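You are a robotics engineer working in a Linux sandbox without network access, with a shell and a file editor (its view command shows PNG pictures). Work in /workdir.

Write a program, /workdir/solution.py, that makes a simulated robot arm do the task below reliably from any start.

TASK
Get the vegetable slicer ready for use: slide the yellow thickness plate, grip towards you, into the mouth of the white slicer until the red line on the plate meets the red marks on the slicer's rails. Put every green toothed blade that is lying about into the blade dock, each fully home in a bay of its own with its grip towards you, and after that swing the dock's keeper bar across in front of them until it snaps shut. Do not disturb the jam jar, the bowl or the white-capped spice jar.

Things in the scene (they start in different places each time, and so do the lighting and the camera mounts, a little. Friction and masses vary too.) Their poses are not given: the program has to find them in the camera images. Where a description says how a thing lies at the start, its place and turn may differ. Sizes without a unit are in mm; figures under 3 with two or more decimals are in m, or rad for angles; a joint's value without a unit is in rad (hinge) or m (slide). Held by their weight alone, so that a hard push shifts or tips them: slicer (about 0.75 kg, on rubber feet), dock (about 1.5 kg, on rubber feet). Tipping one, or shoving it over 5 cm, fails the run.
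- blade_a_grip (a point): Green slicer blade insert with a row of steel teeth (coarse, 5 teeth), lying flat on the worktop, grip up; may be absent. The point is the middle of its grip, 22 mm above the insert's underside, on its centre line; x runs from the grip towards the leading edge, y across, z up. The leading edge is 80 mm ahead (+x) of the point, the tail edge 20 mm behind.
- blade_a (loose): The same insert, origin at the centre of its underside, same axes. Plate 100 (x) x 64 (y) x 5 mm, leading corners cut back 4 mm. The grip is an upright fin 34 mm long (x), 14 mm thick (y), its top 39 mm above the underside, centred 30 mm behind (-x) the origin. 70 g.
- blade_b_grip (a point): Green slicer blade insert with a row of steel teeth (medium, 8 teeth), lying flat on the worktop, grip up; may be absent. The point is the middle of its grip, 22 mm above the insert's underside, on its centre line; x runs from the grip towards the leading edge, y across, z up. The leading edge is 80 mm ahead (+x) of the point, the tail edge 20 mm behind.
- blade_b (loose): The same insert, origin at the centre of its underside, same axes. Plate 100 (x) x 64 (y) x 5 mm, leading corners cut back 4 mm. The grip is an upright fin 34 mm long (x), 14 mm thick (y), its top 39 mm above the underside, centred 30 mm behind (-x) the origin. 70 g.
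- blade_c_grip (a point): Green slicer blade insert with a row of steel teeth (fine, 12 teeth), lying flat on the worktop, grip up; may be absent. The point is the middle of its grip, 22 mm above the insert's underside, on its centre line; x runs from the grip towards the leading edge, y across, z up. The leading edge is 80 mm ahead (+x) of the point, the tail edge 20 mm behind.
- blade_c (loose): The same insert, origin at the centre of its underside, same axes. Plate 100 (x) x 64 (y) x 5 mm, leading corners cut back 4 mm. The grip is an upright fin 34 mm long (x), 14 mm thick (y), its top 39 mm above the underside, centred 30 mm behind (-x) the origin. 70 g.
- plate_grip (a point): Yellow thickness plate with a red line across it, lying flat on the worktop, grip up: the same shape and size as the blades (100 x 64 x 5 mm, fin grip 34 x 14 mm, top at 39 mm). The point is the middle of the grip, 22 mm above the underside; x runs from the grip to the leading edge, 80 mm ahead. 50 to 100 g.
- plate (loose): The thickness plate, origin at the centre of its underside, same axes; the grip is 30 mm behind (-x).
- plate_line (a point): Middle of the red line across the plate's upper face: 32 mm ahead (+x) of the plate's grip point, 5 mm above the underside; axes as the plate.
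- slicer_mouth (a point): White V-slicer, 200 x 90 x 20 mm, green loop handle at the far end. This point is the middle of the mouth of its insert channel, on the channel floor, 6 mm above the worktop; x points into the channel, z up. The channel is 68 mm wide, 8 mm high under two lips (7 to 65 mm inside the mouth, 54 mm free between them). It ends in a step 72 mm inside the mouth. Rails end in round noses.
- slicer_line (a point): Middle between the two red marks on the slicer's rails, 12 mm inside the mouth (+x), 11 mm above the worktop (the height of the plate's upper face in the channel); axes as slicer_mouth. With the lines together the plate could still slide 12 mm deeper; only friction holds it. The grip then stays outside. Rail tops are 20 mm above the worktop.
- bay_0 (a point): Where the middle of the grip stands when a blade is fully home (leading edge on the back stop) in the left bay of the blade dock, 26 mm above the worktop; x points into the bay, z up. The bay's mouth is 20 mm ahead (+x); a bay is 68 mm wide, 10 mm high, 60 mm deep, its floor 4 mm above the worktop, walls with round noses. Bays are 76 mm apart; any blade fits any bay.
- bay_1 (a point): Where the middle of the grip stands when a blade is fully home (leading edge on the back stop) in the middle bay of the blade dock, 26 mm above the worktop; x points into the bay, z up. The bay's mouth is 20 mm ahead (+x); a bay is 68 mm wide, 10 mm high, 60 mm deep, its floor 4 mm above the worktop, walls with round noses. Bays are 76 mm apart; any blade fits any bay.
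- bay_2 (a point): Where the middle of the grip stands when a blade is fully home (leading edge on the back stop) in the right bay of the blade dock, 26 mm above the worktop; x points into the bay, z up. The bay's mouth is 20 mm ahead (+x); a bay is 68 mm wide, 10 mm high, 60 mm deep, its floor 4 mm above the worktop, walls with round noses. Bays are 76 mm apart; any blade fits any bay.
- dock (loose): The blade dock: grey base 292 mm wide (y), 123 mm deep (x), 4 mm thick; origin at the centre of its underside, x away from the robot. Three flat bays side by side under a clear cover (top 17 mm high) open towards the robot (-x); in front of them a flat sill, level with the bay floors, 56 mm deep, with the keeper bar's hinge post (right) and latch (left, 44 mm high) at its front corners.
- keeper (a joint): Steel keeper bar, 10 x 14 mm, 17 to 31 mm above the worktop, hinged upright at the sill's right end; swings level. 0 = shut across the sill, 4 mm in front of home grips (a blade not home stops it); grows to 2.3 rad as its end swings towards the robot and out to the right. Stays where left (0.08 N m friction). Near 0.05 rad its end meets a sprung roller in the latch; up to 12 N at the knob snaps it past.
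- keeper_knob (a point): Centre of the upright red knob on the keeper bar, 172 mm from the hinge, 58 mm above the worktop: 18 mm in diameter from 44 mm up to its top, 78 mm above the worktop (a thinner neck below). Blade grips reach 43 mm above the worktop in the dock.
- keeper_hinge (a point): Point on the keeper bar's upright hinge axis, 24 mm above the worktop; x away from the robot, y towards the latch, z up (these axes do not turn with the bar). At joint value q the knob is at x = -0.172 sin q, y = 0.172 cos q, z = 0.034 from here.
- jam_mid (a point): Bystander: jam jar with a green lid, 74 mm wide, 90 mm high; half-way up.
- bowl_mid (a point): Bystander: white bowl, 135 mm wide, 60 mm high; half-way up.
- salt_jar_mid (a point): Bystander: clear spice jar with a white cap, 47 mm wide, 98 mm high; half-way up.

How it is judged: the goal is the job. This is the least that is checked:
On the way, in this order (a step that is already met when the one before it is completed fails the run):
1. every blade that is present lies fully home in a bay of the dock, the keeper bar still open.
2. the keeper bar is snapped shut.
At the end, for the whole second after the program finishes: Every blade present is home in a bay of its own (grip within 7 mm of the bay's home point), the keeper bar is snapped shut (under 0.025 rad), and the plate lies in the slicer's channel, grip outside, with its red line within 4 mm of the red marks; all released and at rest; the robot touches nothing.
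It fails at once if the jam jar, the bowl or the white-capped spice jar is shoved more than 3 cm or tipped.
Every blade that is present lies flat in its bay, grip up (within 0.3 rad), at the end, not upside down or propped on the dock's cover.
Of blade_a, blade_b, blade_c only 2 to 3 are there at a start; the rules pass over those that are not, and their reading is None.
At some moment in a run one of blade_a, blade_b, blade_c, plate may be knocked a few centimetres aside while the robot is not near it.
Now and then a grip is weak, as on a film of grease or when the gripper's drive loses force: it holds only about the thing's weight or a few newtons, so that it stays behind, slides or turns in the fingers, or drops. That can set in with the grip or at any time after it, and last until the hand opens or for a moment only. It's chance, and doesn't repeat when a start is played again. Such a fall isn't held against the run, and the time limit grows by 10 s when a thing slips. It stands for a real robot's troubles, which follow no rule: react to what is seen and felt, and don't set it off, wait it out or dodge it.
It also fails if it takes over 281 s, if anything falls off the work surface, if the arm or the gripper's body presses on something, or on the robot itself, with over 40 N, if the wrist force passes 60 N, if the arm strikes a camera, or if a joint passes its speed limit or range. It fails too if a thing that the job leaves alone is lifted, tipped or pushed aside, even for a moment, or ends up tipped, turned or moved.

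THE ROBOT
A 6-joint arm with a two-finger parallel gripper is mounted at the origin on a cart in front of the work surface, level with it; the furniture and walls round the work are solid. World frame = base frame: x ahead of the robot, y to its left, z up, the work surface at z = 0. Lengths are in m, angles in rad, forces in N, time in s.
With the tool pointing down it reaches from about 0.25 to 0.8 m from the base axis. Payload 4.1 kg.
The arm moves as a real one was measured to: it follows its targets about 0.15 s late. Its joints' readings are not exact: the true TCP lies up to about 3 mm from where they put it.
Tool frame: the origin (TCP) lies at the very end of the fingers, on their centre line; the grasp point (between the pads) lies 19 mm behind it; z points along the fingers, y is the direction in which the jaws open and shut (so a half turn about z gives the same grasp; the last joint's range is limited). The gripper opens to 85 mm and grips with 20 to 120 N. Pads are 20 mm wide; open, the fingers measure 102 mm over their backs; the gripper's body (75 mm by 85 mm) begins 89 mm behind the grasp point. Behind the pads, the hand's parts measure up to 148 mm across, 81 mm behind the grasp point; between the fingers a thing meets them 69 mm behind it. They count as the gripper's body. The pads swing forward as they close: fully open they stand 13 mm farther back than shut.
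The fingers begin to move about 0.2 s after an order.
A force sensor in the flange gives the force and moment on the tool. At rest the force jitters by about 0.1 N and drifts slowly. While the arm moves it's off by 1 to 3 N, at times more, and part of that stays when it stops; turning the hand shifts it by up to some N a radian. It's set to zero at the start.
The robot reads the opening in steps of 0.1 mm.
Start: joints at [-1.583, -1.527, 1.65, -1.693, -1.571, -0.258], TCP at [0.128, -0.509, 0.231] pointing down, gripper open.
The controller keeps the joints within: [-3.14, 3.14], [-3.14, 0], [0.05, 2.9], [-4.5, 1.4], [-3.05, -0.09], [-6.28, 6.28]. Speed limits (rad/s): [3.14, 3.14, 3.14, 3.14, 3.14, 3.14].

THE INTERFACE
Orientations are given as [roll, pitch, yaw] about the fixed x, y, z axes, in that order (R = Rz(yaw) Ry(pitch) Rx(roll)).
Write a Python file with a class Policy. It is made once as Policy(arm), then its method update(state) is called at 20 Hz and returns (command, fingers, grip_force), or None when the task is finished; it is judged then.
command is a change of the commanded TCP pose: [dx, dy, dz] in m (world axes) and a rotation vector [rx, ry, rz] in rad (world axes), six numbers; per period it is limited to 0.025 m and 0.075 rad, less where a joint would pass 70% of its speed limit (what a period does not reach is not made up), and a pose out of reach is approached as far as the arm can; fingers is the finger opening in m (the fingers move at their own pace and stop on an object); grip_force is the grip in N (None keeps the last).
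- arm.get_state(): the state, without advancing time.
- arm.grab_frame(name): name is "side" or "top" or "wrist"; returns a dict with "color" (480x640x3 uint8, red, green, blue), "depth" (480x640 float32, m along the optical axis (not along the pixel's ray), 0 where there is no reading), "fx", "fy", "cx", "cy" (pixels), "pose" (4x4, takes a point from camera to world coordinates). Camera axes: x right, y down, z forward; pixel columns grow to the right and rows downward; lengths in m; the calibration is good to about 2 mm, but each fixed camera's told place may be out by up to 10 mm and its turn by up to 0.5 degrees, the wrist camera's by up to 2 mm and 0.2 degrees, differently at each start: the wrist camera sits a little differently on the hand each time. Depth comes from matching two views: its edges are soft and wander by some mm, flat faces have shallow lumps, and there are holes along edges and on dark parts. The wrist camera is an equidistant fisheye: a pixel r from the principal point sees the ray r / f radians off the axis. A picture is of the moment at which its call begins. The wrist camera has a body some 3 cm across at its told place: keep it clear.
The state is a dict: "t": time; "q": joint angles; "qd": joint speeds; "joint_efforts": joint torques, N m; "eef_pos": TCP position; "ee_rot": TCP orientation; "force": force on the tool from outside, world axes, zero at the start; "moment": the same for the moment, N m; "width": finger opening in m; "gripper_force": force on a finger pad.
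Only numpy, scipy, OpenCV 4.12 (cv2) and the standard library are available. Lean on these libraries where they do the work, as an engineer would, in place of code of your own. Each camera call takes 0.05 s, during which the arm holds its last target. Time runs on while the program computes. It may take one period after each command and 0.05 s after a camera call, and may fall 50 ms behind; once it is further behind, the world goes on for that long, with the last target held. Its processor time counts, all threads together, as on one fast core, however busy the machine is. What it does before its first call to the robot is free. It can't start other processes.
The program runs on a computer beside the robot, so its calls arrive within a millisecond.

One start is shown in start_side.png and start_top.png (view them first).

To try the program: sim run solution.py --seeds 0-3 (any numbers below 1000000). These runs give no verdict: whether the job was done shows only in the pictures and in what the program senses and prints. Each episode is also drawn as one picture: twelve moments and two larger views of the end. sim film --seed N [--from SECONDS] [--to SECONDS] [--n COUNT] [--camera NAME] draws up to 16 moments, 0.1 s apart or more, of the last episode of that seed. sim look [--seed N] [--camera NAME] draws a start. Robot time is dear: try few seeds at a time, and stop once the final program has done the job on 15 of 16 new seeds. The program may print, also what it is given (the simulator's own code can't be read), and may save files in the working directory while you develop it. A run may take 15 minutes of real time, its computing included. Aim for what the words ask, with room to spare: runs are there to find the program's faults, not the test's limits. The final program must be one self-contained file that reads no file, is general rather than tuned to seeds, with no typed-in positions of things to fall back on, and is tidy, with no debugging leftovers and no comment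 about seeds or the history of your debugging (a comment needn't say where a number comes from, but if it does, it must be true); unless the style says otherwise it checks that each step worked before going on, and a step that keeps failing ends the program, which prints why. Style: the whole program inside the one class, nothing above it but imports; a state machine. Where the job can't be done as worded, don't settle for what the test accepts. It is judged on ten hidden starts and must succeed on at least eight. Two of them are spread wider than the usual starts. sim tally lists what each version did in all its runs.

View /workdir/start_side.png

View /workdir/start_top.png

```bash
cd /workdir; ls -la; sim --help; sim run --help; sim look --help; sim film --help; nproc; python3 -c "import cv2,scipy,numpy;print(cv2.__version__,scipy.__version__,numpy.__version__)"; python3 -c "import matplotlib"
```

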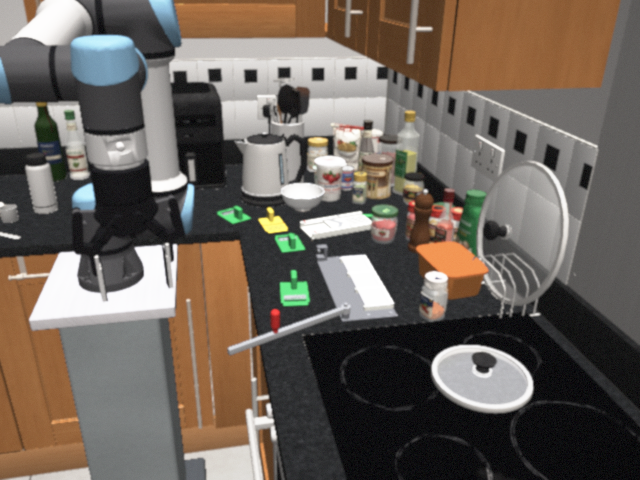

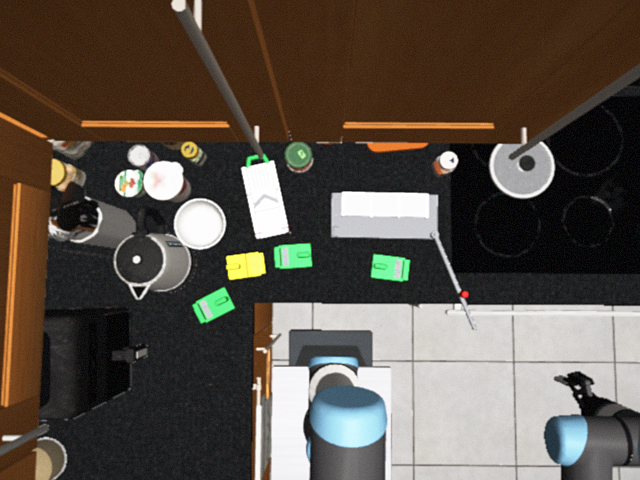

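```text
total 1020
drwxr-xr-x  3 agent agent   4096 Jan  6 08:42 .
drwxr-xr-x 23 root  root    4096 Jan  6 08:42 ..
drwxr-xr-x  2 agent agent   4096 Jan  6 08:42 pics
-rw-r--r--  1 agent agent 485503 Jan  1  1970 start_side.png
-rw-r--r--  1 agent agent 543849 Jan  1  1970 start_top.png
usage: sim [-h] {run,look,film,tally} ...

positional arguments:
  {run,look,film,tally}

options:
  -h, --help            show this help message and exit
usage: sim run [-h] [--seeds SEEDS] [--film] program

positional arguments:
  program

options:
  -h, --help     show this help message and exit
  --seeds SEEDS
  --film
usage: sim look [-h] [--seed SEED] [--camera CAMERA]

options:
  -h, --help       show this help message and exit
  --seed SEED
  --camera CAMERA
usage: sim film [-h] [--seed SEED] [--from START] [--to STOP] [--n N]
                [--camera CAMERA]

options:
  -h, --help       show this help message and exit
  --seed SEED
  --from START
  --to STOP
  --n N
  --camera CAMERA
4
4.12.0 1.16.1 2.3.5
Traceback (most recent call last):
  File "<string>", line 1, in <module>
    import matplotlib
ModuleNotFoundError: No module named 'matplotlib'
```

```bash
cd /workdir; for s in 1 2 3 4 5 6 7 8; do sim look --seed $s --camera top; done; sim look --seed 1 --camera wrist; ls pics; sim tally
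```

```text
picture: /workdir/pics/look_1.png
picture: /workdir/pics/look_2.png
picture: /workdir/pics/look_3.png
picture: /workdir/pics/look_4.png
picture: /workdir/pics/look_5.png
picture: /workdir/pics/look_6.png
picture: /workdir/pics/look_7.png
picture: /workdir/pics/look_8.png
picture: /workdir/pics/look_9.png
look_1.png
look_2.png
look_3.png
look_4.png
look_5.png
look_6.png
look_7.png
look_8.png
look_9.png
no runs yet
```

```bash
cd /workdir; python3 -c "
import cv2,numpy as np
ims=[cv2.imread(f'pics/look_{i}.png') for i in range(1,10)]
print([i.shape for i in ims])
ims=[i[:480,:640] for i in ims]
cv2.imwrite('pics/m.png',np.vstack([np.hstack(ims[3*r:3*r+3]) for r in range(3)]))"
```

View /workdir/pics/m.png

```text
[(480, 640, 3), (480, 640, 3), (480, 640, 3), (480, 640, 3), (480, 640, 3), (480, 640, 3), (480, 640, 3), (480, 640, 3), (480, 640, 3)]
```

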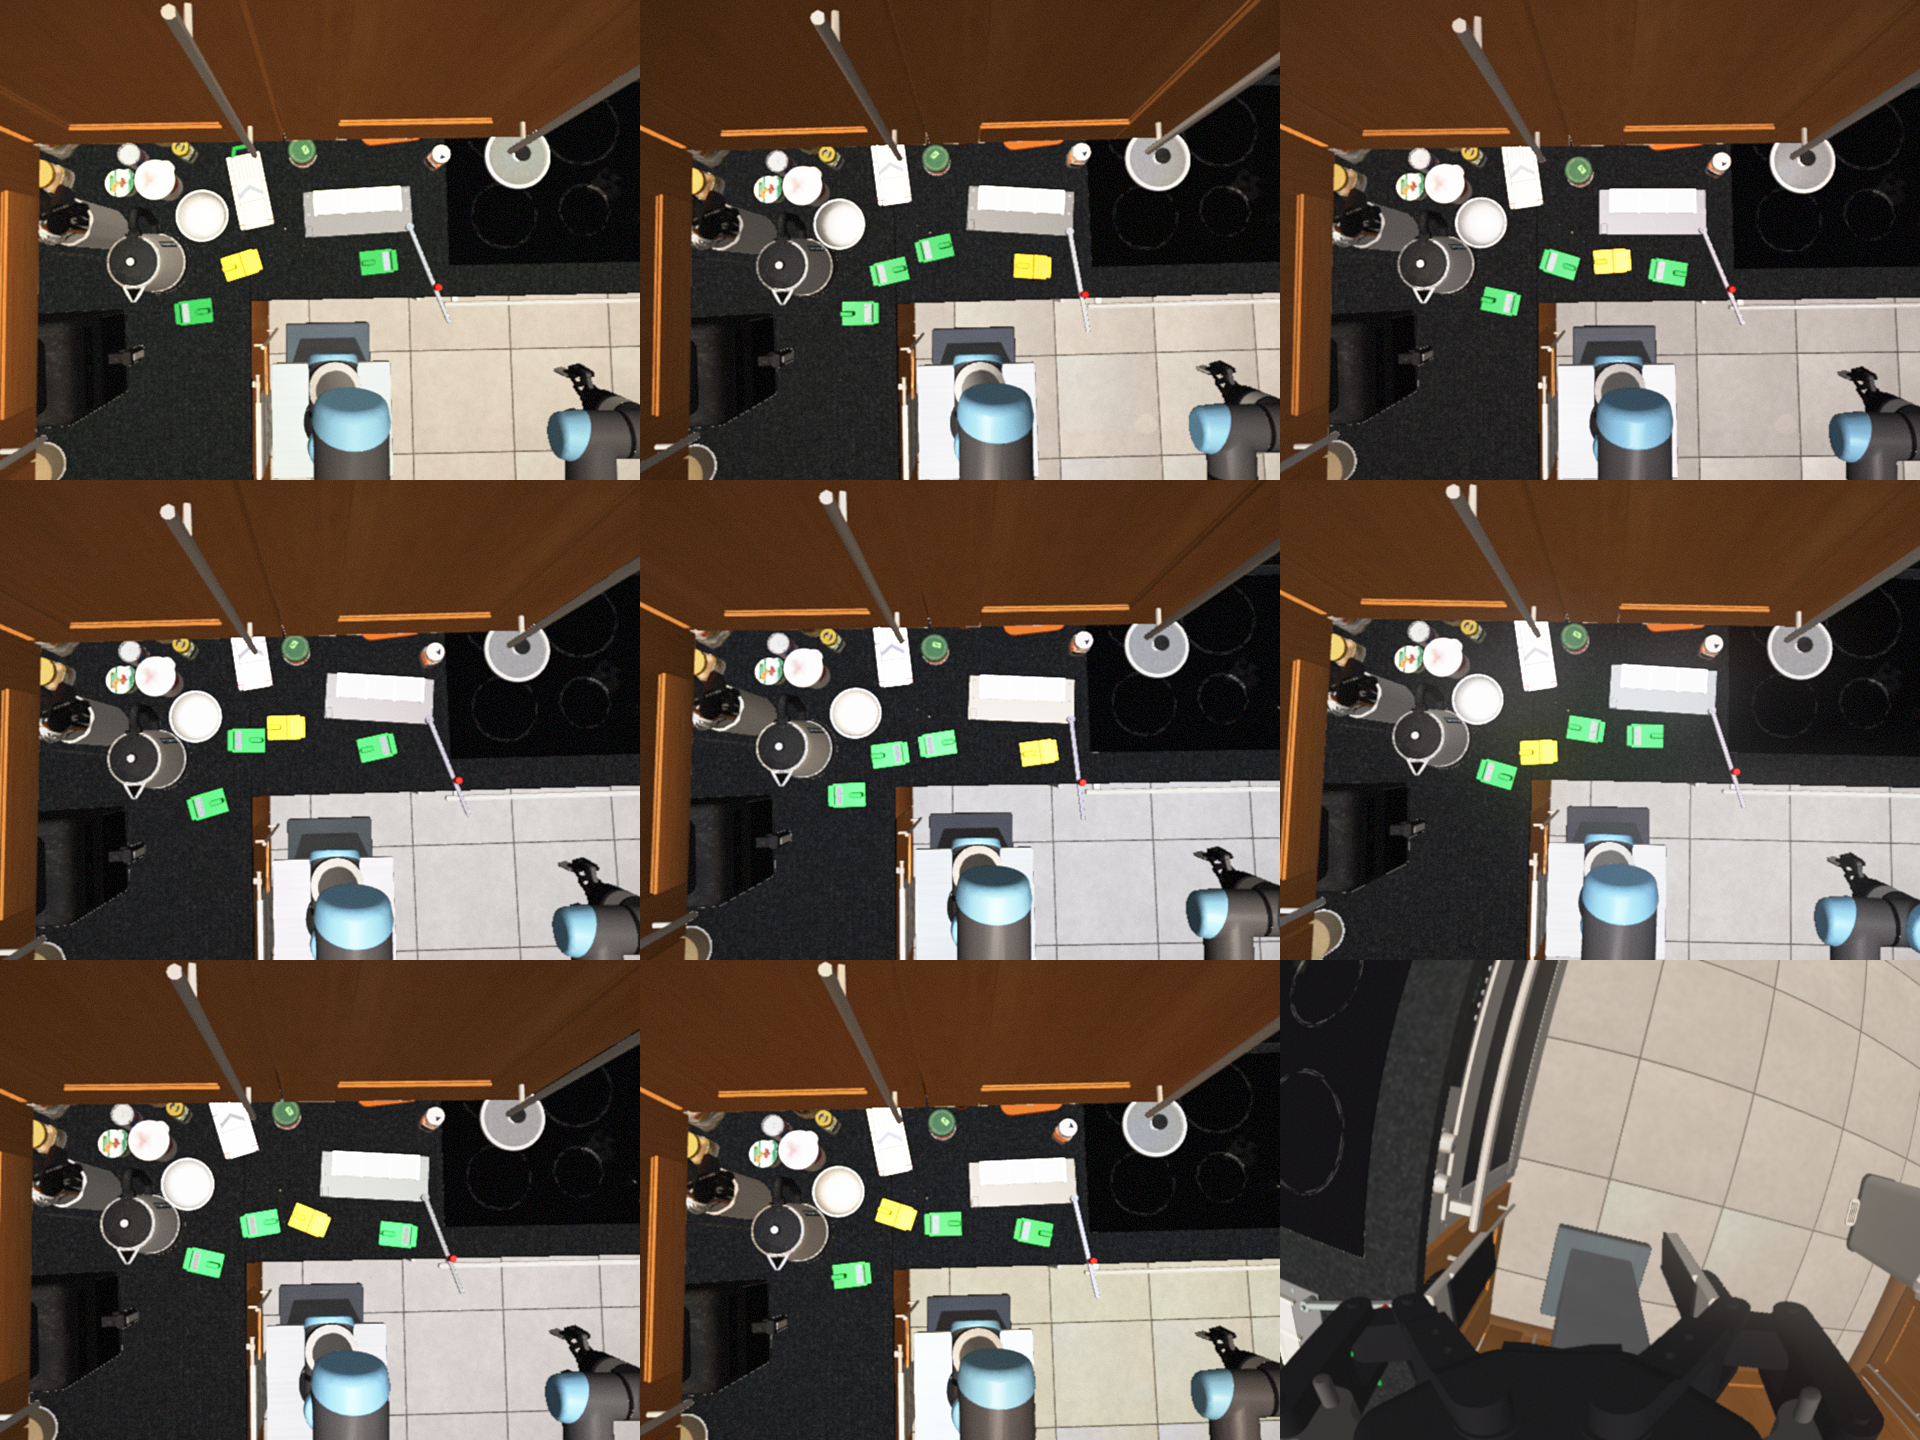

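```bash
cd /workdir; mkdir -p d; cat > probe0.py <<'E'
import numpy as np, pickle, time, os
class Policy:
    def __init__(s, arm): s.arm=arm
    def update(s, st):
        fr={n:s.arm.grab_frame(n) for n in ('top','side','wrist')}
        k=len([f for f in os.listdir('/workdir/d') if f.startswith('start')])
        pickle.dump((st,fr),open(f'/workdir/d/start_{time.time_ns()}.pkl','wb'))
        np.set_printoptions(precision=4,suppress=True)
        print(st)
        for n,f in fr.items(): print(n,f['fx'],f['fy'],f['cx'],f['cy'],f['pose'], f.keys())
        return None
E
sim run probe0.py --seeds 0-3; ls d
```

```text
seed 0: ran (1.45 s)
  peaks (forces smoothed over 0.04 s; joint_speed as a share of its limit): {'wrist_N': 0.02, 'joint_speed': 0.0}
  printed:
    {'t': 0.0, 'q': array([-1.5831, -1.5271,  1.6496, -1.6932, -1.5708, -0.2581]), 'qd': array([ 0.0004, -0.0002, -0.0015,  0.0002, -0.0011,  0.0002]), 'joint_efforts': array([  0.0372, -24.8594, -22.9472,  -2.5592,  -0.0018,   0.0172]), 'eef_pos': array([ 0.1277, -0.5092,  0.2312]), 'ee_rot': array([-3.1416,  0.0001, -1.325 ]), 'force': array([0., 0., 0.]), 'moment': array([-0.    , -0.0006,  0.0004]), 'gripper_force': 0.0, 'width': 0.085412}
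    top 506.15668298047154 506.15668298047154 326.17130381687974 238.66447550760094 [[-0.0002 -0.9968  0.0797  0.4056]
     [-1.      0.0001 -0.0013  0.0319]
     [ 0.0013 -0.0797 -0.9968  1.3778]
     [ 0.      0.      0.      1.    ]] dict_keys(['color', 'depth', 'fx', 'fy', 'cx', 'cy', 'pose'])
    side 563.5190750975648 563.5190750975648 315.96757979001717 237.1320620599942 [[ 0.9728 -0.118   0.1995  0.2046]
     [-0.2305 -0.4022  0.8861 -1.2587]
     [-0.0243 -0.9079 -0.4185  0.6634]
     [ 0.      0.      0.      1.    ]] dict_keys(['color', 'depth', 'fx', 'fy', 'cx', 'cy', 'pose'])
    wrist 371.64829954431775 371.64829954431775 313.7260802587416 238.17325705159493 [[-0.9696 -0.2382 -0.0556  0.1364]
     [-0.2446  0.945   0.217  -0.5762]
     [ 0.0008  0.224  -0.9746  0.4206]
     [ 0.      0.      0.      1.    ]] dict_keys(['color', 'depth', 'fx', 'fy', 'cx', 'cy', 'pose'])
seed 1: ran (1.45 s)
  peaks (forces smoothed over 0.04 s; joint_speed as a share of its limit): {'wrist_N': 0.02, 'joint_speed': 0.0}
  printed:
    {'t': 0.0, 'q': array([-1.5831, -1.5271,  1.6496, -1.6932, -1.5708, -0.2581]), 'qd': array([-0.0003,  0.0002, -0.0013,  0.0005,  0.0008,  0.0011]), 'joint_efforts': array([  0.0465, -24.9156, -22.926 ,  -2.5528,   0.0455,   0.04  ]), 'eef_pos': array([ 0.1277, -0.5092,  0.2312]), 'ee_rot': array([-3.1416,  0.0001, -1.325 ]), 'force': array([0., 0., 0.]), 'moment': array([0.007 , 0.0046, 0.0026]), 'gripper_force': 0.0, 'width': 0.085412}
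    top 506.15668298047154 506.15668298047154 326.17130381687974 238.66447550760094 [[-0.0191 -0.9983  0.0555  0.4004]
     [-0.9998  0.019  -0.0039  0.0227]
     [ 0.0028 -0.0556 -0.9984  1.3701]
     [ 0.      0.      0.      1.    ]] dict_keys(['color', 'depth', 'fx', 'fy', 'cx', 'cy', 'pose'])
    side 563.5190750975648 563.5190750975648 315.96757979001717 237.1320620599942 [[ 0.9759 -0.1075  0.1899  0.2223]
     [-0.2179 -0.4354  0.8735 -1.2541]
     [-0.0112 -0.8938 -0.4483  0.6871]
     [ 0.      0.      0.      1.    ]] dict_keys(['color', 'depth', 'fx', 'fy', 'cx', 'cy', 'pose'])
    wrist 371.64829954431775 371.64829954431775 313.7260802587416 238.17325705159493 [[-0.9696 -0.2382 -0.0556  0.1364]
     [-0.2446  0.945   0.217  -0.5762]
     [ 0.0008  0.224  -0.9746  0.4206]
     [ 0.      0.      0.      1.    ]] dict_keys(['color', 'depth', 'fx', 'fy', 'cx', 'cy', 'pose'])
seed 2: ran (1.45 s)
  peaks (forces smoothed over 0.04 s; joint_speed as a share of its limit): {'wrist_N': 0.02, 'joint_speed': 0.0}
  printed:
    {'t': 0.0, 'q': array([-1.5831, -1.5271,  1.6496, -1.6932, -1.5708, -0.2581]), 'qd': array([-0.0005, -0.0004,  0.0002,  0.001 ,  0.0003, -0.0006]), 'joint_efforts': array([  0.0374, -24.9534, -22.9489,  -2.56  ,   0.0021,  -0.0308]), 'eef_pos': array([ 0.1278, -0.5092,  0.2312]), 'ee_rot': array([-3.1416,  0.0001, -1.325 ]), 'force': array([0., 0., 0.]), 'moment': array([-0.0001,  0.001 ,  0.0008]), 'gripper_force': 0.0, 'width': 0.085412}
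    top 506.15668298047154 506.15668298047154 326.17130381687974 238.66447550760094 [[-0.03   -0.9964  0.0789  0.3902]
     [-0.9995  0.0304  0.0039  0.0133]
     [-0.0062 -0.0788 -0.9969  1.4035]
     [ 0.      0.      0.      1.    ]] dict_keys(['color', 'depth', 'fx', 'fy', 'cx', 'cy', 'pose'])
    side 563.5190750975648 563.5190750975648 315.96757979001717 237.1320620599942 [[ 0.9754 -0.1035  0.1948  0.2285]
     [-0.2202 -0.4008  0.8893 -1.2567]
     [-0.014  -0.9103 -0.4137  0.6829]
     [ 0.      0.      0.      1.    ]] dict_keys(['color', 'depth', 'fx', 'fy', 'cx', 'cy', 'pose'])
    wrist 371.64829954431775 371.64829954431775 313.7260802587416 238.17325705159493 [[-0.9696 -0.2382 -0.0556  0.1364]
     [-0.2446  0.945   0.217  -0.5762]
     [ 0.0008  0.224  -0.9746  0.4206]
     [ 0.      0.      0.      1.    ]] dict_keys(['color', 'depth', 'fx', 'fy', 'cx', 'cy', 'pose'])
seed 3: ran (1.45 s)
  peaks (forces smoothed over 0.04 s; joint_speed as a share of its limit): {'wrist_N': 0.02, 'joint_speed': 0.0}
  printed:
    {'t': 0.0, 'q': array([-1.5831, -1.5271,  1.6496, -1.6932, -1.5708, -0.2581]), 'qd': array([-0.0006,  0.0006, -0.0004,  0.0012, -0.0005, -0.0003]), 'joint_efforts': array([  0.0015, -25.0169, -22.9586,  -2.5119,   0.0223,  -0.0061]), 'eef_pos': array([ 0.1278, -0.5092,  0.2312]), 'ee_rot': array([-3.1415,  0.0001, -1.325 ]), 'force': array([0., 0., 0.]), 'moment': array([-0.0055,  0.0009,  0.0042]), 'gripper_force': 0.0, 'width': 0.085412}
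    top 506.15668298047154 506.15668298047154 326.17130381687974 238.66447550760094 [[-0.0123 -0.9979  0.0632  0.405 ]
     [-0.9999  0.0124  0.0003  0.0131]
     [-0.0011 -0.0632 -0.998   1.3975]
     [ 0.      0.      0.      1.    ]] dict_keys(['color', 'depth', 'fx', 'fy', 'cx', 'cy', 'pose'])
    side 563.5190750975648 563.5190750975648 315.96757979001717 237.1320620599942 [[ 0.9756 -0.0695  0.208   0.2042]
     [-0.2175 -0.4295  0.8765 -1.2574]
     [ 0.0285 -0.9004 -0.4342  0.6803]
     [ 0.      0.      0.      1.    ]] dict_keys(['color', 'depth', 'fx', 'fy', 'cx', 'cy', 'pose'])
    wrist 371.64829954431775 371.64829954431775 313.7260802587416 238.17325705159493 [[-0.9696 -0.2382 -0.0556  0.1364]
     [-0.2446  0.945   0.217  -0.5762]
     [ 0.0008  0.224  -0.9746  0.4206]
     [ 0.      0.      0.      1.    ]] dict_keys(['color', 'depth', 'fx', 'fy', 'cx', 'cy', 'pose'])
4 run
start_1799225087333911848.pkl
start_1799225087417035203.pkl
start_1799225087491495389.pkl
start_1799225088401230035.pkl
```

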